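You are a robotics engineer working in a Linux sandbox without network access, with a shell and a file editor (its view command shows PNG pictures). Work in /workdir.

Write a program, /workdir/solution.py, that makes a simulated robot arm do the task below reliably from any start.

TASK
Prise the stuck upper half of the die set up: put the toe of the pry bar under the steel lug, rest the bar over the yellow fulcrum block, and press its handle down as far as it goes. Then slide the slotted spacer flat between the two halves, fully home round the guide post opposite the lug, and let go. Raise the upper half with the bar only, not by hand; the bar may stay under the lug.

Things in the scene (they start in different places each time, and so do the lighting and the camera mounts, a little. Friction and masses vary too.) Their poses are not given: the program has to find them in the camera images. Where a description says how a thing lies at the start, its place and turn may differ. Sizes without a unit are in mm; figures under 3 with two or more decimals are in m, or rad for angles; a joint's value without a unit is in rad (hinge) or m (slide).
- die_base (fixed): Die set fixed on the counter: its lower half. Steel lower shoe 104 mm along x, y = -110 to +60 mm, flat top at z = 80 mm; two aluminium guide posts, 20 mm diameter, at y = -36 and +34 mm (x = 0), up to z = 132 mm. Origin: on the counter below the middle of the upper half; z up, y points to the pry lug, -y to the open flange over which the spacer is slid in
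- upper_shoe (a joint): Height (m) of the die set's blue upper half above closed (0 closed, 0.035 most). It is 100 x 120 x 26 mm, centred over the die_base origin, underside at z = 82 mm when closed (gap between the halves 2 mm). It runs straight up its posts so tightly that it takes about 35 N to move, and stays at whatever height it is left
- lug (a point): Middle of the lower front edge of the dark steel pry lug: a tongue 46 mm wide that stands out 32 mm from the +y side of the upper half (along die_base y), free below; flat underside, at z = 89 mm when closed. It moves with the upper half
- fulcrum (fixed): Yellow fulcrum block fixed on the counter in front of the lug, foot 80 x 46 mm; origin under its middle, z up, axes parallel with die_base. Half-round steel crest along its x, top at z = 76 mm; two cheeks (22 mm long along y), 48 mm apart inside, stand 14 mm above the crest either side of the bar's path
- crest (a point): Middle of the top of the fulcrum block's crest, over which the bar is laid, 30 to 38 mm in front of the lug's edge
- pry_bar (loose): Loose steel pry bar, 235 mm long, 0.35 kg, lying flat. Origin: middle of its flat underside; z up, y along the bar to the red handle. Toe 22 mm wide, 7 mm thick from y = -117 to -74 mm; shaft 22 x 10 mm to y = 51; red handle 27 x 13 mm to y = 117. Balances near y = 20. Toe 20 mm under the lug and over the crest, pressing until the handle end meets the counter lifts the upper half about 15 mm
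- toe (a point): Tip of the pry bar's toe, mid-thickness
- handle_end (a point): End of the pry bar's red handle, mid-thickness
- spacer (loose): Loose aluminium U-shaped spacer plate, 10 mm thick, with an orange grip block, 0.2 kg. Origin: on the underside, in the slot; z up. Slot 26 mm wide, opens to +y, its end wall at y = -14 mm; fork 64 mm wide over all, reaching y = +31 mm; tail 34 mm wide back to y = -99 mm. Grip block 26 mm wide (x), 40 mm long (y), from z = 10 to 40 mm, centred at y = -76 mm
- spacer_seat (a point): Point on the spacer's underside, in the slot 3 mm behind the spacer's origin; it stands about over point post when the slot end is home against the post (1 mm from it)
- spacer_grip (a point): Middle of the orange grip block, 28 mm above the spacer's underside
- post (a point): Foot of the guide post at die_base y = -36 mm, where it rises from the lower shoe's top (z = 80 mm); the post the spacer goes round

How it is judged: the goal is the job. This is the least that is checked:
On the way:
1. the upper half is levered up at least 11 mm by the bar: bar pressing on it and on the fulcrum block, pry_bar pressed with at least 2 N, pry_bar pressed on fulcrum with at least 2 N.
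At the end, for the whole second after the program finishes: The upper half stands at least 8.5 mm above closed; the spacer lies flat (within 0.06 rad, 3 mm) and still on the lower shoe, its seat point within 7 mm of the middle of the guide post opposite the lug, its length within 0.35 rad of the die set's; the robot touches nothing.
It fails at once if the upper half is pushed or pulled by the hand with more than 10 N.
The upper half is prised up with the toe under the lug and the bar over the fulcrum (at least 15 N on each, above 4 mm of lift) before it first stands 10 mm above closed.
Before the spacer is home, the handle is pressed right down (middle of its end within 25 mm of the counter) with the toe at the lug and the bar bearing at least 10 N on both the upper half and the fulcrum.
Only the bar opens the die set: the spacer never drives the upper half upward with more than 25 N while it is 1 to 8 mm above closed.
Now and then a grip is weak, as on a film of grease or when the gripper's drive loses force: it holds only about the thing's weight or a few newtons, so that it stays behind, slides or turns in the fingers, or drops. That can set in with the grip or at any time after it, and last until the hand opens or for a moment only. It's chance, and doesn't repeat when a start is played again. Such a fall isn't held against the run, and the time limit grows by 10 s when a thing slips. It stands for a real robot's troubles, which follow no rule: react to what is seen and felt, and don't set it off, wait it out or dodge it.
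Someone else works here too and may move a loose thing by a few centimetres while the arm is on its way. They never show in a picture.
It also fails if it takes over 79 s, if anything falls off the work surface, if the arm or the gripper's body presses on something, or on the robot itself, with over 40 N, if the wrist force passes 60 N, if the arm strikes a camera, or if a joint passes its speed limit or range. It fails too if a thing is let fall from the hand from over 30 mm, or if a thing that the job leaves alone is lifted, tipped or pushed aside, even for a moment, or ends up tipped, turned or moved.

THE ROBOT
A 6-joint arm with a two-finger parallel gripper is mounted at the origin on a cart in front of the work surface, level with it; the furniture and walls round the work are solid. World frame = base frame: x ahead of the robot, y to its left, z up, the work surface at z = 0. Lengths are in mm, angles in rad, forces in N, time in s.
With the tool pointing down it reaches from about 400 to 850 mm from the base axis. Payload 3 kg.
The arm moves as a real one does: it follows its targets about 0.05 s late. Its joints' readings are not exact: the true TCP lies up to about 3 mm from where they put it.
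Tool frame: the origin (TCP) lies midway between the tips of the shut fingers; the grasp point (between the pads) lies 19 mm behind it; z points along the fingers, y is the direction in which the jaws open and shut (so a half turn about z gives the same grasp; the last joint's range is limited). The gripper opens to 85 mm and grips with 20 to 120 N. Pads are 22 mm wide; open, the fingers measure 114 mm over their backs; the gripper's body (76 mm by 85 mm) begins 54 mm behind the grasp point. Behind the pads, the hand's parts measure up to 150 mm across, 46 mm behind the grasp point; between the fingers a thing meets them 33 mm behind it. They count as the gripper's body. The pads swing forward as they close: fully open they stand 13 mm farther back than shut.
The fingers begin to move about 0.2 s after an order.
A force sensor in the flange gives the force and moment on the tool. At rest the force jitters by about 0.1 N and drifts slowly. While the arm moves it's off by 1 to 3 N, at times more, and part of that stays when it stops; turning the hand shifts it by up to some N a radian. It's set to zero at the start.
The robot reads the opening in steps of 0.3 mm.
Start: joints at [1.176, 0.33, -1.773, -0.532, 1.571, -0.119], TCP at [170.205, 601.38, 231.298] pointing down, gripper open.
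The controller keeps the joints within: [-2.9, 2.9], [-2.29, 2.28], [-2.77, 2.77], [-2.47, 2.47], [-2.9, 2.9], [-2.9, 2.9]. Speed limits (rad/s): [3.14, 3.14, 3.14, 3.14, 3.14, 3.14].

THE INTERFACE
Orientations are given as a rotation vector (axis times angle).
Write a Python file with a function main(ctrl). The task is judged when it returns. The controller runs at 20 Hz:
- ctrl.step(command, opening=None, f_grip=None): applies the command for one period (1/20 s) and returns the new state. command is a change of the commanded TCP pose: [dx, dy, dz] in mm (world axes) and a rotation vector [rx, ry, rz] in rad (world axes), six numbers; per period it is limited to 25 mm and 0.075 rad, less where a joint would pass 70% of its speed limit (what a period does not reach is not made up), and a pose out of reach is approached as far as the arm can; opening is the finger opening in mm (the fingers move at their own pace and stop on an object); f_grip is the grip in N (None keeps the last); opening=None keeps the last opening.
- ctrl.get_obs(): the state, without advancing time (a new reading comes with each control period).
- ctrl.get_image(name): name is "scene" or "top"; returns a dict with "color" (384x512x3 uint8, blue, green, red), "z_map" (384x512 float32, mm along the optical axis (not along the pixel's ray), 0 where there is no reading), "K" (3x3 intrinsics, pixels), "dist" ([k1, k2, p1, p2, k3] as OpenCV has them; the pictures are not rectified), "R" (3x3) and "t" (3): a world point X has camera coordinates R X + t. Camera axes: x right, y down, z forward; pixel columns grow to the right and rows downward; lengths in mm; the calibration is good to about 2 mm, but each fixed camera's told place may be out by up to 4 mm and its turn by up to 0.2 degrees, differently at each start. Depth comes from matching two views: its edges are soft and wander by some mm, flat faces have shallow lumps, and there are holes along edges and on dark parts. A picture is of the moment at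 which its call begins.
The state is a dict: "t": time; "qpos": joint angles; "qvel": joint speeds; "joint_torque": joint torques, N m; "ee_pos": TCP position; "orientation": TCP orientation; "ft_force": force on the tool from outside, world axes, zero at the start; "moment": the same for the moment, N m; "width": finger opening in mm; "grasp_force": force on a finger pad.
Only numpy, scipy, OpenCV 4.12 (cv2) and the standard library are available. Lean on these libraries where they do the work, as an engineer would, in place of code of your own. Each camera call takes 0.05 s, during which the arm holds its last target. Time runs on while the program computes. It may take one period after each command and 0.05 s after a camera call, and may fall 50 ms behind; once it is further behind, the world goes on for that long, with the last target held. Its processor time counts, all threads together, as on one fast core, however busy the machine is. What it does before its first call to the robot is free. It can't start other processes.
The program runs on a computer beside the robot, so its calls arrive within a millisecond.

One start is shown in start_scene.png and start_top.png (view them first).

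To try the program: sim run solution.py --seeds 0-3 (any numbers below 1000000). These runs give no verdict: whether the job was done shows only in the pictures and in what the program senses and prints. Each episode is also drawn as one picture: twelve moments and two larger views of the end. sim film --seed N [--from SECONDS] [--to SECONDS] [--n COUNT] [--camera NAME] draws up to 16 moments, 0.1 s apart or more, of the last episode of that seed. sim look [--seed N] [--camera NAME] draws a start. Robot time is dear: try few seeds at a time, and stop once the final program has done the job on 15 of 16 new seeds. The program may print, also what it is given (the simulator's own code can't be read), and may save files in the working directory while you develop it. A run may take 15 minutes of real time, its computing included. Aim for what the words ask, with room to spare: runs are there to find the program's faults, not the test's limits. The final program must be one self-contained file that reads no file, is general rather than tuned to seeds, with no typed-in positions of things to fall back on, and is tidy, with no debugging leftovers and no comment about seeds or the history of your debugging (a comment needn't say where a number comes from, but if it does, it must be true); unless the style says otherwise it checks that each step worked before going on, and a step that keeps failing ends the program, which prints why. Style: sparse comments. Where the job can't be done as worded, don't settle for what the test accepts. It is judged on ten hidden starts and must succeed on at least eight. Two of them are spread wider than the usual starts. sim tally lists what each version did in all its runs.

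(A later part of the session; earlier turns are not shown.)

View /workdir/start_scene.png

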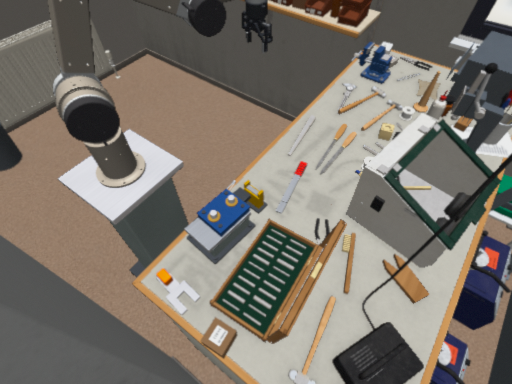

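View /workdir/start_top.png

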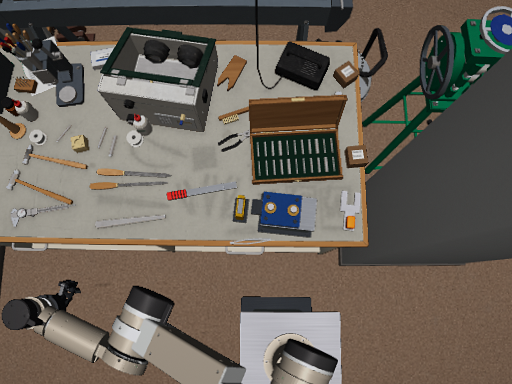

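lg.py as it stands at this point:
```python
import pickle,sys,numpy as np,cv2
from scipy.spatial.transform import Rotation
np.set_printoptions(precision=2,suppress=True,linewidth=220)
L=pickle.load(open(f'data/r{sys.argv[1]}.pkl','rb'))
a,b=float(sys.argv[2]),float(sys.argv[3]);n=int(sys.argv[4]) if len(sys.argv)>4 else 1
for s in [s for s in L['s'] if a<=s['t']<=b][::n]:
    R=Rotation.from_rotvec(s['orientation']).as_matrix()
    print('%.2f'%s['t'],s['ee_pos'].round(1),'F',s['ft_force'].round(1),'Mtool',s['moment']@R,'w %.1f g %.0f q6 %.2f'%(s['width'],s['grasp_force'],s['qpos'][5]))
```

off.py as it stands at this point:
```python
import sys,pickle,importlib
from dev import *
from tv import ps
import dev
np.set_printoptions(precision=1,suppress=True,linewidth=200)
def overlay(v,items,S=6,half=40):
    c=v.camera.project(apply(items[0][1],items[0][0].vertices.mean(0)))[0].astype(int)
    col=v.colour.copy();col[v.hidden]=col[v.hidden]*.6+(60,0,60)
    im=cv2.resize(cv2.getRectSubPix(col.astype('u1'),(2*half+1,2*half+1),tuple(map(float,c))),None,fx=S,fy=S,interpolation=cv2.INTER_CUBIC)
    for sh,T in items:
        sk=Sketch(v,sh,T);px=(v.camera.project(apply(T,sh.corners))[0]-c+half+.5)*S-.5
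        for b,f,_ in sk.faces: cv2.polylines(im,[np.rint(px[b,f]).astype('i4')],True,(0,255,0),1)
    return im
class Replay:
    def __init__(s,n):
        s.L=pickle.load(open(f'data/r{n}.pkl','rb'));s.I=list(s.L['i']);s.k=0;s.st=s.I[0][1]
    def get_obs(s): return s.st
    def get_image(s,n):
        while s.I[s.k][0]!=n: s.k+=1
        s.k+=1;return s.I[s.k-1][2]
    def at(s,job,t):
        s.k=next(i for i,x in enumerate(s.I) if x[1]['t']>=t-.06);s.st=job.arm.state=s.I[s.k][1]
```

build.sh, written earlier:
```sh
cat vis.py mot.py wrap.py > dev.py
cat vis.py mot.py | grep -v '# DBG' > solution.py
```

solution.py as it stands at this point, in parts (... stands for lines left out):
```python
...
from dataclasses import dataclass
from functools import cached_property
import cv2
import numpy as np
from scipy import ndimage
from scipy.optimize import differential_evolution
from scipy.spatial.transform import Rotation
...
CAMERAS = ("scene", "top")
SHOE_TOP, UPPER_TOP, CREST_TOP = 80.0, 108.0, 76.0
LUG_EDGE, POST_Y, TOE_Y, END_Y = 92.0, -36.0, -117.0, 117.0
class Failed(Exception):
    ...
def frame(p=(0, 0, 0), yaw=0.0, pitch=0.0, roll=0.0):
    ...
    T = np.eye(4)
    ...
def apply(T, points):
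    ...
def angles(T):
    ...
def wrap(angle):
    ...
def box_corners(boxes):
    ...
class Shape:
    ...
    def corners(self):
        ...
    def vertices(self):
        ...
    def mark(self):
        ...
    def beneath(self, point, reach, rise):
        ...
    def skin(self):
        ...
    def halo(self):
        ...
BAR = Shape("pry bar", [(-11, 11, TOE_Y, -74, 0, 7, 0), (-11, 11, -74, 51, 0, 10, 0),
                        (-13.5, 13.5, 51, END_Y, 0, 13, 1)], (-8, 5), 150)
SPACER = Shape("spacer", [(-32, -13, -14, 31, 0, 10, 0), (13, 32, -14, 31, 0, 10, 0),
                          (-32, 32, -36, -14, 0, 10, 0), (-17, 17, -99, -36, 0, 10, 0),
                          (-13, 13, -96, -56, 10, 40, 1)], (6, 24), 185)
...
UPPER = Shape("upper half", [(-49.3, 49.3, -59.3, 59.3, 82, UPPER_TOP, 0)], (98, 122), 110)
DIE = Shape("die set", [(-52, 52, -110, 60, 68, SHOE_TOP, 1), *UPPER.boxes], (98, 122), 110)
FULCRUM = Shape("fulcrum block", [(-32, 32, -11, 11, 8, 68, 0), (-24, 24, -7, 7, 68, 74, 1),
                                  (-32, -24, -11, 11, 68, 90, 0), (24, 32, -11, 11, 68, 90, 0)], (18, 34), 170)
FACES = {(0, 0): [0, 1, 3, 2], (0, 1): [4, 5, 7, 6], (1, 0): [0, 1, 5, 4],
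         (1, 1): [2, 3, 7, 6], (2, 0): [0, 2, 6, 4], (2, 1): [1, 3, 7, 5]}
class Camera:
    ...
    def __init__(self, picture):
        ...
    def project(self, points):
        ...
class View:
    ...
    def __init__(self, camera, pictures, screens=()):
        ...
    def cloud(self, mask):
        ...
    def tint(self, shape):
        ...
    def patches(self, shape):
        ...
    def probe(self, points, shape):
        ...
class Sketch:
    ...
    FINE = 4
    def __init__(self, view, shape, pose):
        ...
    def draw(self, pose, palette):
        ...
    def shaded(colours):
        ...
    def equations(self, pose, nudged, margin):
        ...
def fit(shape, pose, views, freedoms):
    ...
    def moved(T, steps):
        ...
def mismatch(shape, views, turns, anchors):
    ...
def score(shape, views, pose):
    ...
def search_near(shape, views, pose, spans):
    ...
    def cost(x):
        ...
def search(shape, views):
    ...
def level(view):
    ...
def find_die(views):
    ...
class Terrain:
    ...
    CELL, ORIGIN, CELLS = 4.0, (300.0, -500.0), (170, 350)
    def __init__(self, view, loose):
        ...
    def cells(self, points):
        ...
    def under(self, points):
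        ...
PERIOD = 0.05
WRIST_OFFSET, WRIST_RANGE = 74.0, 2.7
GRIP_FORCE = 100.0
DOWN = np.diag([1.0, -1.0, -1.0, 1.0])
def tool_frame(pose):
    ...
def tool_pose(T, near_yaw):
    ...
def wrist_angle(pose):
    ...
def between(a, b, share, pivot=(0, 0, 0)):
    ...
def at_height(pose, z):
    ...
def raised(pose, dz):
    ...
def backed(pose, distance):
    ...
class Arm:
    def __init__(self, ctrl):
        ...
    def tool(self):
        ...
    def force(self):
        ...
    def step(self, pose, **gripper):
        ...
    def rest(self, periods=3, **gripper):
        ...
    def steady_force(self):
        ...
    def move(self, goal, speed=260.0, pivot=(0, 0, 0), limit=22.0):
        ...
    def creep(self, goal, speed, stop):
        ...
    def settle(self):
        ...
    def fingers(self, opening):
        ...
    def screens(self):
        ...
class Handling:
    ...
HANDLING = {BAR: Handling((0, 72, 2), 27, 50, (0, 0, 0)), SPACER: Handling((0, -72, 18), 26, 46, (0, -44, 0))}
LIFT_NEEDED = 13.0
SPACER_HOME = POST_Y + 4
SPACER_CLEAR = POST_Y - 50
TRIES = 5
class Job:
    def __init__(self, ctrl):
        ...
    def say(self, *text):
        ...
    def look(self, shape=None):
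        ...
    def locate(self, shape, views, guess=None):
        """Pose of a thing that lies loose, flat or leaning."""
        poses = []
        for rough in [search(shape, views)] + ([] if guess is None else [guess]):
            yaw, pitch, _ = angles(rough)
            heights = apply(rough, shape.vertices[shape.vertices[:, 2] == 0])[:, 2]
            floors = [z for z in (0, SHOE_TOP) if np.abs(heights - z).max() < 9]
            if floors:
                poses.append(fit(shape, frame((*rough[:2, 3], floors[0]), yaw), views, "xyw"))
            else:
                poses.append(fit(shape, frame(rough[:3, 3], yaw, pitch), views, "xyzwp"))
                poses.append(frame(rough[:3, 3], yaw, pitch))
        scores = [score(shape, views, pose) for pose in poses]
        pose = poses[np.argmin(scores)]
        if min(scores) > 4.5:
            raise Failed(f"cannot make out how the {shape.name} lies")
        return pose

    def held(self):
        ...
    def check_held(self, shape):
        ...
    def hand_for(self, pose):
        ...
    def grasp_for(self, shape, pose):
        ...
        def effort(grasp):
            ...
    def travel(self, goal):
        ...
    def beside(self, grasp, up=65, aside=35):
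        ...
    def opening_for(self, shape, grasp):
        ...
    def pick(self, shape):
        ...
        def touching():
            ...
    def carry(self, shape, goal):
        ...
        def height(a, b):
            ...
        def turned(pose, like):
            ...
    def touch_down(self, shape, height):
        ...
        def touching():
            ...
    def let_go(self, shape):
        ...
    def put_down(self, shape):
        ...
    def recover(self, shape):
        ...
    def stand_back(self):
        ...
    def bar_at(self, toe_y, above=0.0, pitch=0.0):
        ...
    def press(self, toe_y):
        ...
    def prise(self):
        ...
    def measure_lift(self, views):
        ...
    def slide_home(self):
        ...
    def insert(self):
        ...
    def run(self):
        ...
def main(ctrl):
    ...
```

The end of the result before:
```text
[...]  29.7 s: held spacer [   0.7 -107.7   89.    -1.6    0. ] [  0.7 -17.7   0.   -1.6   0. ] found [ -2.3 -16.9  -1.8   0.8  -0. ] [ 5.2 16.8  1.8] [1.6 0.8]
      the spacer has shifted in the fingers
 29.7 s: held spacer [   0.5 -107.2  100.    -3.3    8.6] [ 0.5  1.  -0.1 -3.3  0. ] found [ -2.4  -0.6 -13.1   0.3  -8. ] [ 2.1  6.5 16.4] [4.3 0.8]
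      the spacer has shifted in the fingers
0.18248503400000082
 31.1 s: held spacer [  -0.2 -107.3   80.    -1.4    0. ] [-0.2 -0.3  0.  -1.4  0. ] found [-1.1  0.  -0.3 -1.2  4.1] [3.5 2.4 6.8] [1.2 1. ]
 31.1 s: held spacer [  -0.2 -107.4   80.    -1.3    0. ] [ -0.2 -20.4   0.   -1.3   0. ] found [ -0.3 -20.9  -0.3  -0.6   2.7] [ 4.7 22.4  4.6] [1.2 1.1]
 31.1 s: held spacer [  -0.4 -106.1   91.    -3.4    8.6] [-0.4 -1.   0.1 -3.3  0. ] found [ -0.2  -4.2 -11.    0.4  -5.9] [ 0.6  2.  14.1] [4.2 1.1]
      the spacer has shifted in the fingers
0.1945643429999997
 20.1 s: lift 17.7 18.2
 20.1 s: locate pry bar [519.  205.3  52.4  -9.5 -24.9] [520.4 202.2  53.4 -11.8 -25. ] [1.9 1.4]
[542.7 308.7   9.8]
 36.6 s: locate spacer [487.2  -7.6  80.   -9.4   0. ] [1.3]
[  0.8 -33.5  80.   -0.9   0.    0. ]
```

```bash
cd /workdir; python3 - <<'E'
s=open('mot.py').read()
a=s.index("        poses = []\n");b=s.index('        self.say("locate"')
s=s[:a]+'''        found = search(shape, views)
        poses = [found]
        for rough in [found] + ([] if guess is None else [guess]):
            yaw, pitch, _ = angles(rough)
            heights = apply(rough, shape.vertices[shape.vertices[:, 2] == 0])[:, 2]
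            floors = [z for z in (0, SHOE_TOP) if np.abs(heights - z).max() < 9]
            if floors:
                poses.append(fit(shape, frame((*rough[:2, 3], floors[0]), yaw), views, "xyw"))
            else:
                poses.append(fit(shape, frame(rough[:3, 3], yaw, pitch), views, "xyzwp"))
        # The outline fits are finer than the search, so they win unless plainly worse.
        scores = [score(shape, views, pose) + (pose is found) for pose in poses]
        pose = poses[np.argmin(scores)]
'''+s[b:]
open('mot.py','w').write(s)
E
sh build.sh; time sim run dev.py --seeds 1-4
```

```text
seed 1: stopped at 99.01 s: out of time (99.01 s, 1.86 s of it while the program computed)
  peaks (forces smoothed over 0.04 s; joint_speed as a share of its limit): {'wrist_N': 57.66, 'joint_speed': 0.68}
  printed:
    Traceback (most recent call last):
      File "/workdir/dev.py", line 943, in main
        _main(P())
        ~~~~~^^^^^
      File "/workdir/dev.py", line 926, in main
        Job(ctrl).run()
        ~~~~~~~~~~~~~^^
      File "/workdir/dev.py", line 915, in run
        step()
        ~~~~^^
      File "/workdir/dev.py", line 897, in insert
        self.slide_home()
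        ~~~~~~~~~~~~~~~^^
      File "/workdir/dev.py", line 870, in slide_home
        arm.step(self.hand_for(frame((side, y, SHOE_TOP + 1.2))))
        ~~~~~~~~^^^^^^^^^^^^^^^^^^^^^^^^^^^^^^^^^^^^^^^^^^^^^^^^^
      File "/workdir/dev.py", line 445, in step
        self.state = self.ctrl.step(np.r_[pose[:3] - self.target[:3], turn.as_rotvec()], **gripper)
                     ~~~~~~~~~~~~~~^^^^^^^^^^^^^^^^^^^^^^^^^^^^^^^^^^^^^^^^^^^^^^^^^^^^^^^^^^^^^^^^
      File "/workdir/dev.py", line 937, in step
        s = ctrl.step(c, **k); log['s'].append(s); return s
    Over: ended
    
    During handling of the above exception, another exception occurred:
    
    Traceback (most recent call last):
      File "/workdir/dev.py", line 946, in main
        print('LOG', fn); pickle.dump(log, open(fn, 'wb'))
                          ~~~~~~~~~~~^^^^^^^^^^^^^^^^^^^^^
    OSError: [Errno 27] File too large
      0.0 s: locate pry bar [578.4 277.7  -0.  179.3  -0.2] [577.3 280.7  -0.  179.2   0. ] [2.  1.1]
      0.0 s: locate spacer [ 448.  -195.2   -0.9   89.9    0.3] [ 449.7 -197.8    0.    91.8    0. ] [1.9 1.2]
      3.7 s: locate pry bar [577.1 277.9  -0.5 179.   -0.6] [577.4 281.5   0.  179.    0. ] [577.4 281.7   0.  179.    0. ] [2.2 1.6 1.6]
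      6.1 s: grip 24.024 97.67948269844055 [-9.7 -3.7 17.8]
      6.1 s: plan [26]
      6.4 s: try 1 with the pry bar failed: the hand met something on its way
      9.5 s: locate pry bar [576.8 282.5   0.5 180.   -0.7] [576.7 281.6   0.  179.4   0. ] [2.  1.2]
     10.4 s: locate pry bar [577.1 282.7  -0.  179.2  -0.5] [577.4 281.9  -0.  179.    0. ] [576.6 281.5   0.  179.4   0. ] [1.9 1.2 1.3]
     12.8 s: grip 24.024 97.68002271652222 [-9.  -3.5 17.9]
     12.8 s: plan [26]
     13.1 s: try 2 with the pry bar failed: the hand met something on its way
     16.2 s: locate pry bar [ 577.3  282.5    0.3 -179.9   -0.7] [576.5 282.4   0.  179.3   0. ] [2.  1.2]
     17.1 s: locate pry bar [577.2 282.8   0.2 178.9  -0.4] [577.  282.3   0.  179.    0. ] [576.4 282.2   0.  179.2   0. ] [2.1 1.5 1.5]
     19.5 s: grip 24.024 97.69824385643005 [-7.8 -5.2 17.3]
     19.5 s: plan [26]
     19.8 s: try 3 with the pry bar failed: the hand met something on its way
     22.9 s: locate pry bar [577.  280.5   0.3 179.9  -0.6] [576.2 282.3   0.  179.3   0. ] [2.  1.2]
     23.8 s: locate pry bar [579.6 280.5   0.4 178.5  -0.6] [576.9 282.4   0.  178.9   0. ] [576.1 282.1   0.  179.2   0. ] [2.3 1.6 1.6]
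     26.3 s: grip 24.024 97.6701807975769 [-8.3 -3.3 17.7]
     26.3 s: plan [26]
     26.6 s: try 4 with the pry bar failed: the hand met something on its way
     29.7 s: locate pry bar [577.4 282.9   0.6 178.8  -0.8] [575.8 282.7   0.  179.1   0. ] [2.1 1.2]
     30.6 s: locate pry bar [579.2 284.6   0.  179.3  -0.4] [576.6 282.9   0.  178.7   0. ] [575.7 282.8   0.  179.    0. ] [1.9 1.2 1.3]
     33.0 s: grip 24.024 97.73339509963989 [-8.5 -2.6 15.5]
     33.0 s: plan [26]
     33.7 s: held pry bar [123.5 275.5  25.  171.   -0.1] [ 1.7 -1.6  0.   0.  -0. ] found [-1.3 -2.9 -2.8  0.6  0.5] [2.4 3.  3.8] [2.  1.1]
     38.1 s: held pry bar [ -0.7 290.7  87.4   0.5  -0.1] [-1.8  4.9  0.   0.4 -0. ] found [ 0.2  6.3 -2.1 -0.4  0.5] [1.4 6.3 3.1] [1.9 0.9]
     40.7 s: touch 0.1 [1.  1.3 1.1 1.6 2.4 2.8]
     40.9 s: held pry bar [  0.3 220.1  75.7  -0.2  -0.1] [-0.3  1.2  0.  -0.1 -0. ] found [ 2.1  1.2 -1.1  0.2 -0.3] [2.3 1.6 1.8] [1.4 1. ]
     45.8 s: press 0.462 0.438 [ 0.  0.  1.  1. -0.  1.  1.  5. 16. 16. 16. 16. 16. 17. 16. 16. 15. 16. 16. 15. 15. 16. 16. 15. 16. 17. 17. 16. 16. 16. 17. 30.]
     47.4 s: lift 14.4 15.6
     47.4 s: locate pry bar [471.  170.2  53.2   4.7 -23.2] [467.4 177.9  49.3   7.8 -25.4] [466.2 182.2  46.1   9.  -27.4] [2.7 3.  3.3]
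     47.4 s: end [461.9 280.   13.2]
     47.4 s: handle down, upper half up 16 mm
     50.6 s: locate spacer [ 448.4 -201.3   -0.2   93.4    0.7] [ 449.6 -198.1    0.    92.4    0. ] [ 449.6 -198.     0.    92.2    0. ] [2.  1.6 1.6]
     53.1 s: grip 24.024 97.07040667533875 [-4.4  1.4  9.7]
     53.1 s: plan [88, 129]
     53.8 s: held spacer [ -66.5 -183.3   25.    86.    -0.2] [ 2.6  1.3  0.   1.4 -0. ] found [ 4.2 -3.2 -5.1  0.3  0.4] [3.3 4.8 5.8] [2.3 1.7]
     54.6 s: held spacer [ -68.7 -179.7   69.5   84.8    0.1] [ 1.6 -0.4 -0.  -1.2 -0. ] found [ 3.5 -3.7 -8.5  0.4 -3.6] [ 3.   4.2 10. ] [2.2 1.7]
     55.8 s: held spacer [ -44.7 -147.8  109.5   85.6    0.1] [-1.5  0.4  0.   0.7  0. ] found [  3.5 -10.9  15.5   0.2   2.7] [12.5  4.3 16.6] [2.2 1.7]
     57.9 s: held spacer [   1.2 -105.8  111.8    0.9    0. ] [-3.1  3.7  0.  -0.2 -0. ] found [-3.5  3.4 -3.3  0.6  0.4] [4.3 3.  4. ] [2.2 1. ]
     58.5 s: held spacer [   0.4 -106.8   91.6    0.9   -0.2] [0.  0.5 0.  0.2 0. ] found [-0.3 -1.8 -3.8 -1.7  1.9] [2.5 3.6 6.8] [2.3 1.1]
     59.9 s: touch -0.3 [0.4 0.5 0.4 0.4 3.5 6.2]
     60.2 s: held spacer [  -0.4 -107.    79.8    1.1   -0.1] [-0.2 -0.1 -0.   0.3  0. ] found [ 0.7  1.8 -1.9  1.2  5.4] [ 2.9  1.7 10.5] [1.8 1.1]
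     60.9 s: try 1 with the spacer failed: the hand met something on its way
     68.7 s: locate spacer [ 445.5 -195.1   -0.3   96.1    0.4] [ 447.7 -195.1    0.    94.3    0. ] [2.  1.3]
     69.8 s: locate spacer [ 446.1 -199.3   -0.6   93.7    1.1] [ 447.4 -195.2    0.    94.4    0. ] [ 447.5 -195.3    0.    94.4    0. ] [2.  1.3 1.3]
     72.4 s: grip 24.024 97.12127208709717 [-5.2  1.   9.5]
     72.4 s: plan [88, 129]
     73.0 s: held spacer [ -68.5 -180.5   25.    88.2   -0.2] [ 2.5  1.3  0.   1.6 -0. ] found [-1.4  3.3 19.8  1.5 16. ] [ 5.4  2.  26.3] [2.1 1.6]
     73.9 s: held spacer [ -70.6 -177.7   69.5   87.6    0.1] [ 0.6 -0.5 -0.  -0.6 -0. ] found [  6.4  -8.3 -17.9   0.4  -4.2] [ 7.1  7.5 19.7] [2.1 1.7]
     75.1 s: held spacer [ -45.  -149.4  109.4   87.7    0.1] [-0.5  0.6  0.  -0.  -0. ] found [  3.   -6.5 -14.6   0.7  -4.8] [ 5.7  4.3 16.8] [2.2 1.7]
     77.1 s: held spacer [   1.7 -105.7  111.9    0.6    0. ] [-2.6  3.5  0.  -0.5 -0. ] found [-1.9  4.6 -3.3 -0.3  2.3] [2.9 4.  7. ] [2.3 1.3]
     77.8 s: held spacer [   0.9 -108.1   91.8   -0.7   -0.2] [-0.  -0.6 -0.  -1.1 -0. ] found [  2.4  -0.7 -11.9   1.7   0.5] [ 5.2  1.2 12.7] [4.2 1.2]
     77.8 s: try 2 with the spacer failed: the spacer has shifted in the fingers
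     85.5 s: locate spacer [ 443.3 -188.8   -0.6   94.1   -0.2] [ 445.1 -191.8    0.    94.9    0. ] [1.8 1.1]
     86.8 s: locate spacer [ 442.9 -186.6    0.7   90.8    1.5] [ 444.8 -191.9    0.    95.     0. ] [ 445.  -191.8    0.    94.9    0. ] [1.9 1.2 1.2]
     89.4 s: grip 24.024 97.03808784484863 [-3.9  1.1  8.6]
     89.4 s: plan [88, 129]
     90.0 s: held spacer [ -70.3 -176.2   25.    88.5   -0.2] [ 2.9  1.2  0.   1.4 -0. ] found [-3.4  7.5  9.1  0.4  5.4] [ 6.6  4.1 11.4] [2.3 1.8]
     90.9 s: held spacer [ -72.8 -174.7   69.6   88.4    0.1] [-0.4 -0.3  0.  -0.1 -0. ] found [ 6.   1.6 10.7  1.2 11.8] [ 4.5  8.5 15.6] [2.2 1.7]
     92.1 s: held spacer [ -45.1 -150.   109.5   88.2    0.1] [ 0.   0.5 -0.  -0.3 -0. ] found [ -5.  -23.  -33.3   0.4 -19.6] [21.6  4.  42.3] [2.2 1.7]
     94.2 s: held spacer [   1.1 -105.8  111.8    0.8    0. ] [-2.9  3.7  0.  -0.3 -0. ] found [-3.4  2.9 -3.5 -1.3  2.7] [5.6 2.4 7.7] [2.2 1. ]
     94.9 s: held spacer [   0.4 -106.6   91.5    1.    -0.2] [0.1 0.4 0.  0.3 0. ] found [ 0.  -4.1 -3.6  0.4  1.9] [1.4 5.4 6.6] [2.3 1.1]
     96.3 s: touch -0.2 [-0.9 -1.3 -0.8 -0.4  2.4  4.3]
     96.6 s: held spacer [  -0.3 -106.7   79.8    1.2   -0.1] [-0.1  0.1  0.   0.3  0. ] found [ 0.3  6.1 -1.5 -1.6  3. ] [2.9 6.2 6.2] [1.6 1.2]
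    LOG /workdir/data/r321583328.pkl
seed 2: stopped at 49.04 s: the program stopped with an error, or used up its computing time (49.04 s, 2.59 s of it while the program computed)
  peaks (forces smoothed over 0.04 s; joint_speed as a share of its limit): {'wrist_N': 39.37, 'joint_speed': 0.41}; upsets: ['pry_bar was moved 19 mm at 2.4 s']
  printed:
    Traceback (most recent call last):
      File "/workdir/dev.py", line 946, in main
        print('LOG', fn); pickle.dump(log, open(fn, 'wb'))
                          ~~~~~~~~~~~^^^^^^^^^^^^^^^^^^^^^
    OSError: [Errno 27] File too large
      0.0 s: locate pry bar [ 542.9  319.6    0.6 -107.8    0.1] [ 543.2  323.4    0.  -108.5    0. ] [2.1 1.4]
      0.0 s: locate spacer [ 410.  -211.2   -1.4   86.2   -0.1] [ 410.7 -211.3    0.    85.9    0. ] [1.7 1. ]
      3.7 s: locate pry bar [ 560.9  312.3    0.7 -109.2   -0.2] [ 559.4  315.     0.  -108.5    0. ] [ 559.2  315.1    0.  -108.4    0. ] [1.8 1.3 1.4]
      3.7 s: the pry bar is not where it was
      4.4 s: locate pry bar [ 559.5  310.5    1.2 -108.2   -0.2] [ 559.2  315.1    0.  -108.3    0. ] [ 559.2  315.2    0.  -108.3    0. ] [2.1 1.3 1.4]
      6.8 s: grip 24.024 97.90812492370605 [-2.9 -2.7  7. ]
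      6.8 s: plan [26]
      7.5 s: held pry bar [ 56.5 364.6  24.6 -99.7   0.2] [-2.6 -2.4  0.   1.8 -0. ] found [-2.7 -0.5 -1.7 -0.7  0.3] [0.8 4.1 2.3] [1.6 1.1]
     10.5 s: held pry bar [ -1.3 294.6  87.9   1.3  -0. ] [ 2.6  7.4  0.  -0.5  0. ] found [ 6.2 11.8 -2.3 -0.9  1. ] [ 8.9 11.3  4.4] [2. 1.]
     13.2 s: touch 0.4 [0.8 1.2 0.8 1.5 2.1 2. ]
     13.4 s: held pry bar [ -0.2 220.1  75.7  -0.4   0.1] [-0.5  0.9 -0.  -0.4 -0. ] found [-0.8 -3.1 -0.7 -0.6 -0.2] [2.2 3.1 1.1] [1.1 0.9]
     18.4 s: press 0.48 0.447 [ 0. -2. -0. -0. -0.  0.  0.  9. 17. 17. 17. 16. 17. 17. 17. 16. 17. 17. 17. 17. 17. 17. 18. 16. 17. 17. 17. 18. 17. 17. 18. 19. 21. 33.]
     20.1 s: lift 16.5 18.2
     20.1 s: locate pry bar [484.5 138.9  54.   -7.8 -24. ] [482.4 143.4  52.6  -7.3 -24.5] [482.3 143.6  52.4  -7.  -25.1] [2.8 2.4 2.5]
     20.1 s: end [496.2 251.7  10. ]
     20.1 s: handle down, upper half up 18 mm
     23.1 s: locate spacer [ 407.8 -211.8    0.8   85.     1.8] [ 410.6 -211.2    0.    85.     0. ] [ 410.6 -211.3    0.    85.7    0. ] [2.2 1.5 1.5]
     25.7 s: grip 24.024 95.98092913627625 [-15.8   5.2  22.2]
     25.7 s: plan [95, 125]
     26.0 s: try 1 with the spacer failed: the hand met something on its way
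     28.9 s: locate spacer [ 411.4 -208.5   -0.8   87.5    0.3] [ 411.  -209.    -0.    87.3    0. ] [1.9 1.2]
     30.2 s: locate spacer [485.6 -26.2  69.3 -29.7 -13.6] [458.7 -34.9  38.5  -2.9 -42.6] [ 410.7 -209.2    0.    87.6    0. ] [2.2 2.3 1.5]
     31.9 s: try 2 with the spacer failed: the fingers met something above the spacer
     33.9 s: locate spacer [ 408.2 -212.5   -0.7   90.2    0.2] [ 411.  -209.1    0.    87.4    0. ] [2.  1.4]
     35.2 s: locate spacer [ 407.6 -213.     0.8   91.     2.4] [ 410.7 -209.2    0.    87.5    0. ] [ 410.7 -209.3    0.    87.6    0. ] [2.1 1.7 1.7]
     36.8 s: try 3 with the spacer failed: the fingers met something above the spacer
     38.9 s: locate spacer [ 408.9 -212.6   -1.1   89.5    0.5] [ 411.  -209.1    0.    87.5    0. ] [1.9 1.4]
     40.2 s: locate spacer [ 410.6 -213.2   -1.7   89.5    0.7] [ 410.7 -209.2    0.    87.5    0. ] [ 410.7 -209.2    0.    87.6    0. ] [2.2 1.8 1.8]
     41.9 s: try 4 with the spacer failed: the fingers met something above the spacer
     44.0 s: locate spacer [ 410.  -211.6   -1.    86.2    0.6] [ 411.  -209.1    0.    87.1    0. ] [1.9 1.3]
     45.3 s: locate spacer [ 407.2 -215.     2.2   92.     2.7] [ 410.8 -209.1    0.    87.6    0. ] [ 410.8 -209.4    0.    87.7    0. ] [2.2 1.5 1.7]
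     47.0 s: try 5 with the spacer failed: the fingers met something above the spacer
    Stopped: 5 tries with the spacer failed
    LOG /workdir/data/r620161648.pkl
seed 3: stopped at 79.00 s: out of time (79.0 s, 2.08 s of it while the program computed)
  peaks (forces smoothed over 0.04 s; joint_speed as a share of its limit): {'wrist_N': 35.94, 'joint_speed': 0.42}; upsets: ['pry_bar was moved 25 mm at 2.0 s']
  printed:
    Traceback (most recent call last):
      File "/workdir/dev.py", line 943, in main
        _main(P())
        ~~~~~^^^^^
      File "/workdir/dev.py", line 926, in main
        Job(ctrl).run()
        ~~~~~~~~~~~~~^^
      File "/workdir/dev.py", line 915, in run
        step()
        ~~~~^^
      File "/workdir/dev.py", line 895, in insert
        self.carry(SPACER, entry)
        ~~~~~~~~~~^^^^^^^^^^^^^^^
      File "/workdir/dev.py", line 724, in carry
        self.check_held(shape)
        ~~~~~~~~~~~~~~~^^^^^^^
      File "/workdir/dev.py", line 594, in check_held
        views, expected = self.look(shape), self.held()
                          ~~~~~~~~~^^^^^^^
      File "/workdir/dev.py", line 566, in look
        return [View(camera, [self.ctrl.get_image(name) for _ in range(2)], screens)
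                              ~~~~~~~~~~~~~~~~~~~^^^^^^
      File "/workdir/dev.py", line 940, in get_image
        i = ctrl.get_image(n); log['i'].append((n, log['s'][-1] if log['s'] else ctrl.get_obs(), i)); return i
    Over: ended
    
    During handling of the above exception, another exception occurred:
    
    Traceback (most recent call last):
      File "/workdir/dev.py", line 946, in main
        print('LOG', fn); pickle.dump(log, open(fn, 'wb'))
                          ~~~~~~~~~~~^^^^^^^^^^^^^^^^^^^^^
    OSError: [Errno 27] File too large
      0.0 s: locate pry bar [ 594.2  335.1    0.1 -123.2   -0.5] [ 595.4  336.     0.  -123.8    0. ] [2.  1.2]
      0.0 s: locate spacer [ 456.2 -209.1    1.6  179.3    0.5] [ 458.4 -209.3    0.  -179.1    0. ] [1.8 1.1]
      3.8 s: locate pry bar [ 583.5  352.9    0.3 -124.6   -0.7] [ 582.2  358.     0.  -123.6    0. ] [ 585.   356.     0.  -123.7    0. ] [2.1 1.3 1.2]
      3.8 s: the pry bar is not where it was
      4.5 s: locate pry bar [ 581.9  353.1    0.2 -124.1   -0.2] [ 581.9  358.1    0.  -123.6    0. ] [ 581.9  358.1    0.  -123.6    0. ] [2.1 1.5 1.4]
      6.9 s: grip 24.024 98.03234338760376 [-5.5 -3.2  9.6]
      6.9 s: plan [28]
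      7.6 s: held pry bar [ 124.   308.9   24.6 -124.8    0.1] [ 1.5 -0.8  0.   0.2 -0. ] found [ 0.4  1.7 -2.6  0.1  0.3] [1.2 1.4 3.2] [2.1 1.1]
     11.2 s: held pry bar [ -1.8 285.3  87.9   0.1   0. ] [-2.6 -0.7 -0.  -0.1  0. ] found [-3.   1.7 -3.1 -1.3  0.4] [5.5 1.7 3.8] [2.  1.1]
     13.8 s: touch 1.1 [0.5 0.6 1.7 1.7 2.8 3.2]
     14.1 s: held pry bar [  0.3 221.5  75.7  -0.7   0.1] [-0.2  2.3 -0.  -0.7 -0. ] found [ 1.5  0.5 -2.2 -1.  -0.9] [3.4 0.9 4. ] [1.7 1. ]
     18.7 s: press 0.45 0.439 [ 0. -0. -2. -0.  1.  0.  1. 13. 16. 16. 15. 17. 17. 17. 17. 16. 17. 16. 17. 18. 17. 17. 17. 18. 17. 17. 17. 17. 18. 30.]
     20.4 s: lift 15.9 17.0
     20.4 s: locate pry bar [463.6 226.3  51.1   0.2 -25. ] [461.1 230.5  48.2   1.8 -25.7] [461.2 229.9  48.7   1.5 -25.4] [2.6 2.2 2. ]
     20.4 s: end [458.3 338.4   4.4]
     20.4 s: handle down, upper half up 17 mm
     23.4 s: locate spacer [ 459.1 -206.9    1.   179.5    0.7] [ 458.5 -209.1    0.  -179.     0. ] [ 458.5 -209.3    0.  -179.     0. ] [1.7 0.8 0.9]
     26.0 s: grip 24.024 97.65944838523865 [-1.   0.9  8.3]
     26.0 s: plan [63, 117]
     26.6 s: held spacer [ -11.  -255.1   25.   179.4   -0. ] [-0.6  0.3 -0.  -0.1  0. ] found [ 0.7 -3.6 -0.3  0.4  0.1] [1.5 3.8 0.5] [1.  0.9]
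     31.4 s: held spacer [ -12.  -164.2   98.6   -0.2   -0. ] [ 2.2  0.7  0.  -0.1  0. ] found [ 2.5 -0.5 -0.7 -0.  -0.6] [2.6 0.4 0.9] [1.1 0.9]
     32.2 s: held spacer [   1.4 -112.6   99.4   -0.6   -0.1] [-0.6  0.1 -0.  -0.2  0. ] found [-0.2 -1.5 -1.   1.3 -2. ] [1.7 1.7 2.1] [1.2 0.9]
     32.8 s: held spacer [   1.4 -111.4   90.9   -0.9   -0.2] [-0.1 -0.3 -0.  -0.4 -0. ] found [-0.3 -2.4 -3.6  0.3  0.9] [0.4 3.  5. ] [1.6 1. ]
     34.2 s: touch 0.1 [-0.7 -1.  -1.   1.2  4.5  7.1]
     34.5 s: held spacer [   1.1 -110.9   79.8   -0.1   -0.1] [-0.2  0.5  0.   0.8  0. ] found [-1.7  0.3 -0.2  1.1  0.2] [2.2 0.7 0.5] [1.2 0.9]
     35.1 s: try 1 with the spacer failed: the hand met something on its way
     41.1 s: locate spacer [ 455.8 -122.4    1.6    2.2    0.8] [ 457.1 -120.6    0.     1.     0. ] [1.8 1.2]
     42.2 s: locate spacer [ 459.  -119.4    0.8   -2.2   -1. ] [ 457.1 -120.6    0.     0.9    0. ] [ 457.1 -120.6    0.     1.     0. ] [1.8 1.2 1.1]
     44.8 s: grip 24.024 97.8209388256073 [-0.5  0.1  6.8]
     44.8 s: plan [42, 117]
     45.5 s: held spacer [ -10.7 -165.8   25.    -0.2   -0.1] [0.3 0.7 0.  0.3 0. ] found [ 0.7  3.7 -1.2  1.4  0.3] [2.9 4.3 1.8] [1.3 1. ]
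     46.7 s: held spacer [ -13.1 -164.1   98.3    0.     0. ] [ 0.6  0.2  0.  -0.2  0. ] found [ 0.9  0.8 -0.2  0.2 -0.6] [1.1 1.3 0.8] [1.1 1. ]
     47.5 s: held spacer [   0.7 -110.4   99.5    0.2   -0. ] [-1.   0.2 -0.  -0.   0. ] found [-3.4 -3.1 -1.5  1.2 -1.3] [3.9 3.4 2.1] [1.9 1. ]
     48.1 s: held spacer [   0.8 -110.8   90.9    0.1   -0.1] [ 0.2 -0.4 -0.  -0.  -0. ] found [-0.4 -1.8 -1.9  1.  -0.2] [1.2 2.2 2. ] [1.4 0.9]
     49.5 s: touch -0.3 [-0.4 -0.1  0.4  0.3  4.2  7.5]
     49.7 s: held spacer [   0.3 -110.3   79.7    0.4   -0. ] [-0.1  0.4  0.   0.3  0. ] found [-1.7  0.6 -0.4  0.8  2.2] [2.1 0.9 3.9] [1.1 0.9]
     50.5 s: try 2 with the spacer failed: the hand met something on its way
     56.7 s: locate spacer [ 459.5 -121.8    1.3    0.5    0.3] [ 456.  -120.3    0.     1.7    0. ] [1.8 1.1]
     57.7 s: locate spacer [ 455.1 -122.3    1.6    4.3    0.7] [ 455.9 -120.3   -0.     1.7    0. ] [ 455.9 -120.3   -0.     1.6    0. ] [1.8 1.1 1.1]
     60.4 s: grip 24.024 97.80835747718811 [-1.3 -1.1  8.5]
     60.4 s: plan [42, 117]
     61.1 s: held spacer [ -11.9 -165.6   25.     0.6   -0.1] [0.3 0.6 0.  0.4 0. ] found [-1.5 -0.1 -0.7  0.7 -0.8] [1.8 0.5 1.1] [1.1 1. ]
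     62.3 s: held spacer [ -13.8 -163.8   98.3    0.1    0. ] [ 0.6  0.1  0.  -0.3  0. ] found [ 1.1  0.   0.4 -0.9 -1.1] [1.4 0.8 2. ] [1.2 1. ]
     63.1 s: held spacer [   0.8 -110.7   99.5    0.4   -0.1] [-0.9  0.5 -0.   0.3 -0. ] found [ 1.1 -3.8 -1.6 -0.6 -1. ] [1.4 3.9 2. ] [1.4 1.1]
     63.6 s: held spacer [   0.7 -110.7   90.9    0.1   -0.1] [ 0.1 -0.1 -0.  -0.3 -0. ] found [-2.7 -0.2 -1.5  1.3  0.9] [3.2 0.9 2.9] [1.3 0.9]
     65.0 s: touch -0.3 [0.6 1.  1.  0.9 3.9 7.2]
     65.3 s: held spacer [   0.2 -110.4   79.7    0.6   -0.1] [-0.1  0.3  0.   0.5  0. ] found [-2.  -3.3 -0.5 -0.4  3. ] [2.6 5.4 5.2] [1.1 1. ]
     66.3 s: try 3 with the spacer failed: the hand met something on its way
     72.4 s: locate spacer [ 456.2 -118.8    1.2    2.9    0.2] [ 454.9 -119.3    0.     2.3    0. ] [1.8 1.2]
     73.5 s: locate spacer [ 455.  -117.7    1.8    2.9    0.6] [ 454.9 -119.1    0.     2.2    0. ] [ 454.9 -119.2    0.     2.2    0. ] [1.8 1.1 1.1]
     76.0 s: grip 24.024 97.7766215801239 [-2.4 -0.6  7.5]
     76.0 s: plan [49, 117]
     76.7 s: held spacer [ -12.9 -164.6   25.     0.8   -0.1] [0.3 0.3 0.  0.  0. ] found [-2.4 -1.1 -0.5 -1.5 -2. ] [4.7 1.4 2.5] [1.2 0.9]
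     78.0 s: held spacer [ -14.3 -163.1   98.2    0.4    0. ] [ 0.7 -0.3  0.   0.3 -0. ] found [ 1.4 -0.6 -0.3 -0.5 -1.2] [1.6 0.5 1.6] [1.2 1. ]
    LOG /workdir/data/r843216433.pkl
seed 4: ran (38.8 s, 1.1 s of it while the program computed)
  peaks (forces smoothed over 0.04 s; joint_speed as a share of its limit): {'wrist_N': 44.56, 'joint_speed': 0.25}
  printed:
      0.0 s: locate pry bar [ 564.3  277.6    0.  -140.7   -0.5] [ 567.7  280.7    0.  -142.     0. ] [1.9 1.1]
      0.0 s: locate spacer [ 498.9 -177.4    0.1  -62.7    0.7] [ 497.3 -176.2    0.   -60.     0. ] [1.8 1.1]
      4.3 s: locate pry bar [ 568.4  277.9    0.  -142.4   -0.7] [ 567.6  280.9    0.  -142.1    0. ] [ 567.6  280.8    0.  -142.1    0. ] [2.2 1.7 1.6]
      6.8 s: grip 24.336 97.20781803131104 [-15.1  -7.   24.7]
      6.8 s: plan [26]
      7.1 s: try 1 with the pry bar failed: the hand met something on its way
     10.2 s: locate pry bar [ 564.5  283.3   -0.5 -141.2   -0.4] [ 565.5  281.3    0.  -142.4    0. ] [2.  1.2]
     11.6 s: locate pry bar [ 565.4  283.2   -0.2 -141.1   -0.8] [ 565.8  281.7    0.  -142.9    0. ] [ 565.8  281.7    0.  -142.9    0. ] [2.1 1.6 1.6]
     14.0 s: grip 24.336 98.69886569873415 [-21.   -7.7  33.2]
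     14.0 s: plan [26]
     14.3 s: try 2 with the pry bar failed: the hand met something on its way
     17.3 s: locate pry bar [ 563.   277.5    0.1 -142.5   -1.3] [ 563.5  281.2    0.  -143.5    0. ] [2.  1.5]
     18.3 s: locate pry bar [ 562.   280.9    0.4 -143.9   -1. ] [ 563.9  281.5    0.  -143.8    0. ] [ 563.9  281.6    0.  -143.8    0. ] [2.2 1.6 1.6]
     20.7 s: grip 24.648 98.0571825359948 [-24.   -9.   37.2]
     20.7 s: plan [26]
     21.0 s: try 3 with the pry bar failed: the hand met something on its way
     24.0 s: locate pry bar [ 562.3  281.4   -1.  -144.1   -0.7] [ 561.5  280.9    0.  -144.4    0. ] [1.9 1.4]
     25.0 s: locate pry bar [ 558.1  281.6    0.  -144.6   -0.8] [ 561.8  281.1    0.  -144.7    0. ] [ 561.8  281.2    0.  -144.7    0. ] [2.1 1.5 1.5]
     27.4 s: grip 24.336 98.25108931720024 [-23.1  -7.7  34.9]
     27.4 s: plan [26]
     27.7 s: try 4 with the pry bar failed: the hand met something on its way
     30.8 s: locate pry bar [ 559.5  282.9   -0.6 -145.    -0.5] [ 559.5  280.3    0.  -145.4    0. ] [2.  1.2]
     31.8 s: locate pry bar [ 559.2  281.4   -0.8 -145.7   -0.4] [ 559.8  280.6    0.  -145.9    0. ] [ 559.9  280.7    0.  -145.8    0. ] [2.2 1.6 1.5]
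     34.2 s: grip 24.336 98.2529869865175 [-20.8  -8.1  33. ]
     34.2 s: plan [26]
     34.5 s: try 5 with the pry bar failed: the hand met something on its way
    Stopped: 5 tries with the pry bar failed
    LOG /workdir/data/r570857597.pkl
seed 1 drawn, picture: /workdir/pics/film_14_1.png
seed 2 drawn, picture: /workdir/pics/film_14_2.png
seed 3 drawn, picture: /workdir/pics/film_14_3.png
seed 4 drawn, picture: /workdir/pics/film_14_4.png
4 run

real	3m22.748s
user	0m0.039s
sys	0m0.008s
```

```bash
cd /workdir; rm data/r321583328.pkl data/r620161648.pkl data/r843216433.pkl; sim film --seed 2 --from 24.6 --to 32 --n 4 --camera scene; sim film --seed 2 --from 31.7 --to 31.9 --n 1 --camera scene;  python3 lg.py 570857597 5.9 7.0; ulimit -a | grep file; df -h . | tail -1
```

```text
picture: /workdir/pics/part_0_2.png
picture: /workdir/pics/part_1_2.png
5.92 [612.1 223.2  10.3] F [2.4 4.3 0.3] Mtool [ 0.15 -0.08  0.06] w 49.9 g 0 q6 1.15
5.97 [612.1 223.2   8.3] F [ 3.2  3.9 -0.6] Mtool [ 0.14 -0.05  0.07] w 49.9 g 0 q6 1.15
6.02 [612.1 223.2   7.2] F [3.5 4.9 0.1] Mtool [ 0.17 -0.06  0.07] w 49.9 g 0 q6 1.15
6.07 [612.2 223.2   6.5] F [ 3.5  4.5 -0.4] Mtool [ 0.18 -0.04  0.06] w 49.9 g 0 q6 1.15
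6.12 [612.2 223.3   5.8] F [ 3.   4.3 -0.4] Mtool [ 0.16 -0.04  0.06] w 49.9 g 0 q6 1.15
6.17 [612.3 223.3   5. ] F [ 3.2  4.3 -0.4] Mtool [ 0.16 -0.03  0.05] w 49.9 g 0 q6 1.15
6.22 [612.3 223.3   4.1] F [3.6 4.4 0.8] Mtool [ 0.15 -0.04  0.06] w 49.9 g 0 q6 1.15
6.27 [612.3 223.3   3.3] F [3.2 4.1 0.9] Mtool [ 0.15 -0.05  0.05] w 49.9 g 0 q6 1.15
6.32 [612.2 223.2   2.6] F [2.6 3.5 1. ] Mtool [ 0.12 -0.05  0.05] w 49.9 g 0 q6 1.15
6.37 [612.2 223.2   2.4] F [2.4 3.3 1.3] Mtool [ 0.11 -0.04  0.04] w 49.9 g 0 q6 1.15
6.42 [612.2 223.2   2.4] F [2.8 2.9 1.3] Mtool [ 0.12 -0.04  0.04] w 49.9 g 0 q6 1.15
6.47 [612.2 223.2   2.4] F [2.7 3.3 1.2] Mtool [ 0.11 -0.04  0.04] w 49.9 g 0 q6 1.15
6.52 [612.2 223.2   2.4] F [2.7 3.4 1.2] Mtool [ 0.11 -0.03  0.05] w 44.0 g 0 q6 1.15
6.57 [612.2 223.2   2.4] F [2.6 3.3 1.3] Mtool [ 0.12 -0.04  0.05] w 36.8 g 0 q6 1.15
6.62 [612.3 223.3   2.6] F [2.1 3.2 2.2] Mtool [ 0.1  -0.04  0.04] w 29.3 g 0 q6 1.15
6.67 [612.8 223.5   3.1] F [-12.1  -2.5  26.6] Mtool [-3.03 -0.88  0.08] w 24.3 g 98 q6 1.15
6.72 [612.8 223.5   3.1] F [-12.5  -2.2  24.5] Mtool [-2.99 -1.02  0.07] w 24.3 g 97 q6 1.15
6.77 [612.8 223.5   3.1] F [-12.2  -2.3  24.7] Mtool [-3.01 -0.97  0.07] w 24.3 g 97 q6 1.15
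6.82 [612.8 223.5   3.1] F [-12.2  -2.2  24.3] Mtool [-3.   -1.    0.08] w 24.3 g 97 q6 1.15
6.87 [612.8 223.5   3.1] F [-12.2  -2.4  24.7] Mtool [-3.   -0.99  0.08] w 24.3 g 97 q6 1.15
6.92 [612.8 223.5   3.1] F [-12.3  -2.3  24.6] Mtool [-3.   -1.01  0.08] w 24.3 g 97 q6 1.15
6.97 [612.9 223.5   3.4] F [ 2.3  3.4 -4.7] Mtool [ 0.   -0.15 -0.01] w 24.0 g 99 q6 1.15
core file size              (blocks, -c) 0
file size                   (blocks, -f) unlimited
open files                          (-n) 20000
file locks                          (-x) unlimited
/dev/vda        252G  2.7G   79G   4% /
```

View /workdir/pics/part_0_2.png

View /workdir/pics/part_1_2.png

```bash
cd /workdir; cat > o2.py <<'E'
from off import *
class C:
    def __init__(s,d): s.d=d;s.k=0
    def get_obs(s): return s.d['obs']
    def get_image(s,n): s.k+=1;return s.d[n][s.k%3]
for s in (1,2,5):
    j=Job(C(pickle.load(open(f'data/s{s}.pkl','rb'))))
    g=j.grasp_for(SPACER,j.seen[SPACER]);print(g,apply(j.to_die,g[:3]),j.opening_for(SPACER,g))
    print(j.terrain.under(apply(j.die,[(0,y,0) for y in range(-140,-100,3)])))
E
python3 o2.py
```

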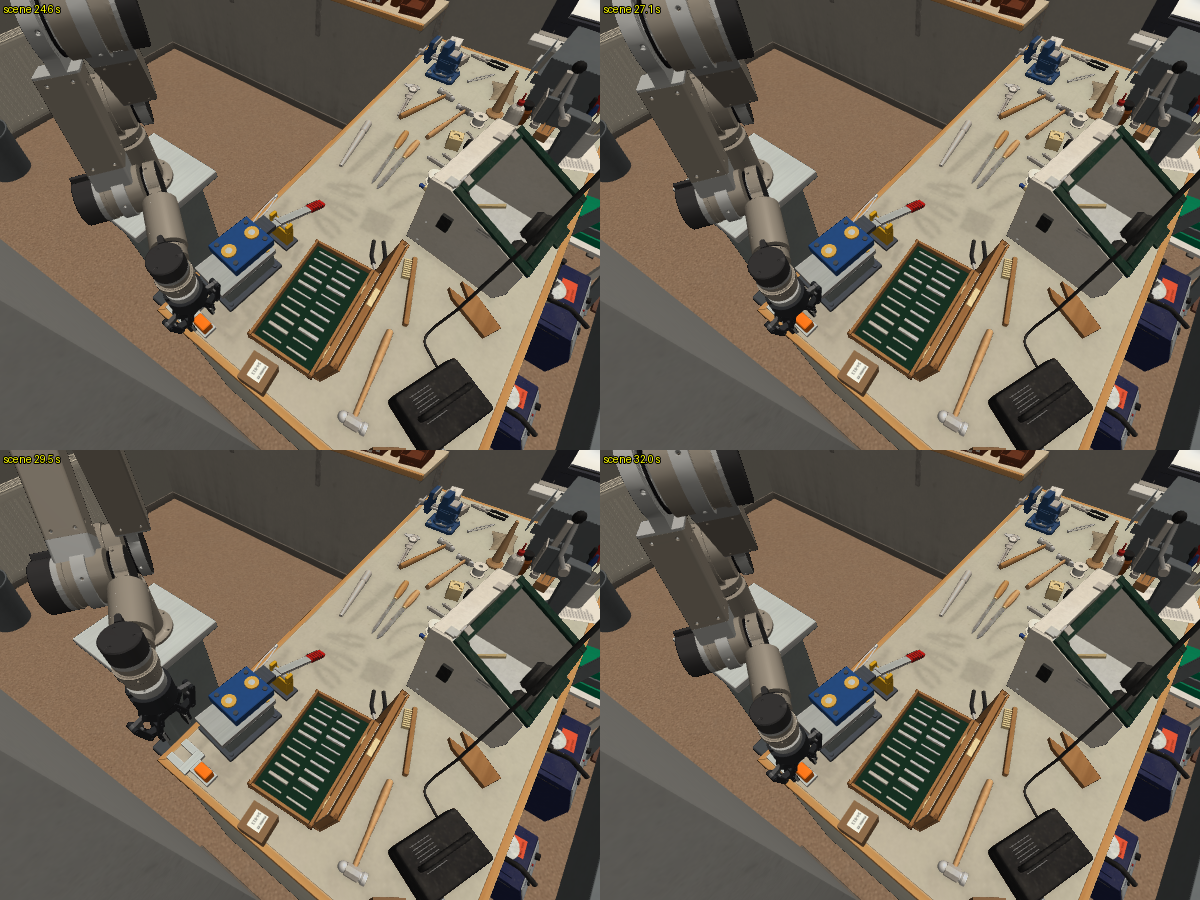

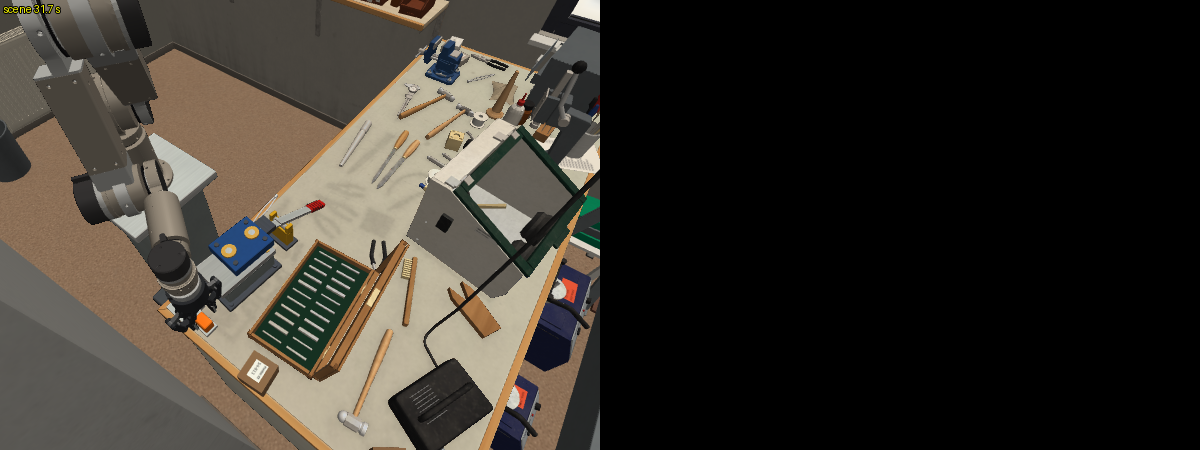

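```text
  0.0 s: locate pry bar [578.5 279.8  -0.1 179.   -0.6] [577.1 280.5   0.  179.3   0. ] [1.9 0.9]
  0.0 s: locate spacer [ 447.8 -194.9   -1.1   89.8    0.6] [ 449.7 -197.7    0.    91.8    0. ] [1.8 1.1]
[ 521.7 -195.5   18.     0.     0. ] [   5.2 -192.6   18. ] 46.0
[ 0.3 10.3 13.3 27.6 27.6 45.2 57.5 66.3 66.3 72.5 77.3 77.6 77.6 77.6]
  0.0 s: locate pry bar [ 543.4  319.6    0.5 -108.8   -0.4] [ 543.   323.4    0.  -108.5    0. ] [2.1 1.3]
  0.0 s: locate spacer [ 408.1 -209.1   -1.    85.2    0.3] [ 410.7 -211.3    0.    85.9    0. ] [1.8 1.2]
[ 482.6 -216.5   18.    -0.1    0. ] [  44.7 -175.2   18. ] 43.0
[ 3.7  4.6 15.8 21.1 21.1 36.8 54.5 68.8 68.8 73.  77.6 78.4 78.4 79.2]
  0.0 s: locate pry bar [ 596.6  282.9   -0.9 -170.9   -0.7] [ 595.4  284.1    0.  -171.4    0. ] [2.  1.4]
  0.0 s: locate spacer [ 452.9 -222.8   -1.    68.6   -0.2] [ 451.8 -225.     0.    69.7    0. ] [1.9 1.1]
[ 519.3 -250.    18.    -0.4    0. ] [  54.9 -209.1   18. ] 46.0
[ 2.8 18.3 18.3 18.3 44.8 48.4 70.6 70.6 78.4 78.4 79.5 79.5 79.5 79.5]
```

```bash
cd /workdir; cat > o3.py <<'E'
from off import *
r=Replay(916375691);j=Job(r);out=[]
for t in(4.0,6.8,23.3):
    r.at(j,t);v=j.look()[0];T=j.arm.tool
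    y,z=np.meshgrid(np.arange(-90,90,.3),np.arange(-170,20,.3))
    px=v.camera.project(apply(T,np.dstack([0*y,y,z])))[0].astype('f4')
    im=cv2.remap((255*(v.colour/255)**.6).astype('u1'),px[...,0],px[...,1],cv2.INTER_CUBIC)
    for a in range(-80,81,20): cv2.line(im,(int((a+90)/.3),0),(int((a+90)/.3),640),(0,0,255));cv2.putText(im,str(a),(int((a+90)/.3),620),0,.5,(0,0,255))
    for a in range(-160,1,20): cv2.line(im,(0,int((a+170)/.3)),(600,int((a+170)/.3)),(0,0,255));cv2.putText(im,str(a),(0,int((a+170)/.3)),0,.5,(0,0,255))
    print(j.arm.state['width'],apply(np.linalg.inv(T),v.camera.place));out.append(im)
cv2.imwrite('m.png',np.hstack(out))
E
python3 o3.py
```

View /workdir/m.png

```text
  0.1 s: locate pry bar [ 580.1  265.6   -0.3 -145.    -0. ] [ 582.   267.4   -0.  -144.7    0. ] [1.9 1.2]
  0.1 s: locate spacer [ 484.2 -180.2   -0.5  -91.9   -0.5] [ 482.5 -182.     0.   -93.     0. ] [1.7 0.9]
49.92 [ 584.3  134.7 -755.1]
24.024 [ 550.7  128.4 -798. ]
45.864000000000004 [ 470.7  122.2 -735.8]
```

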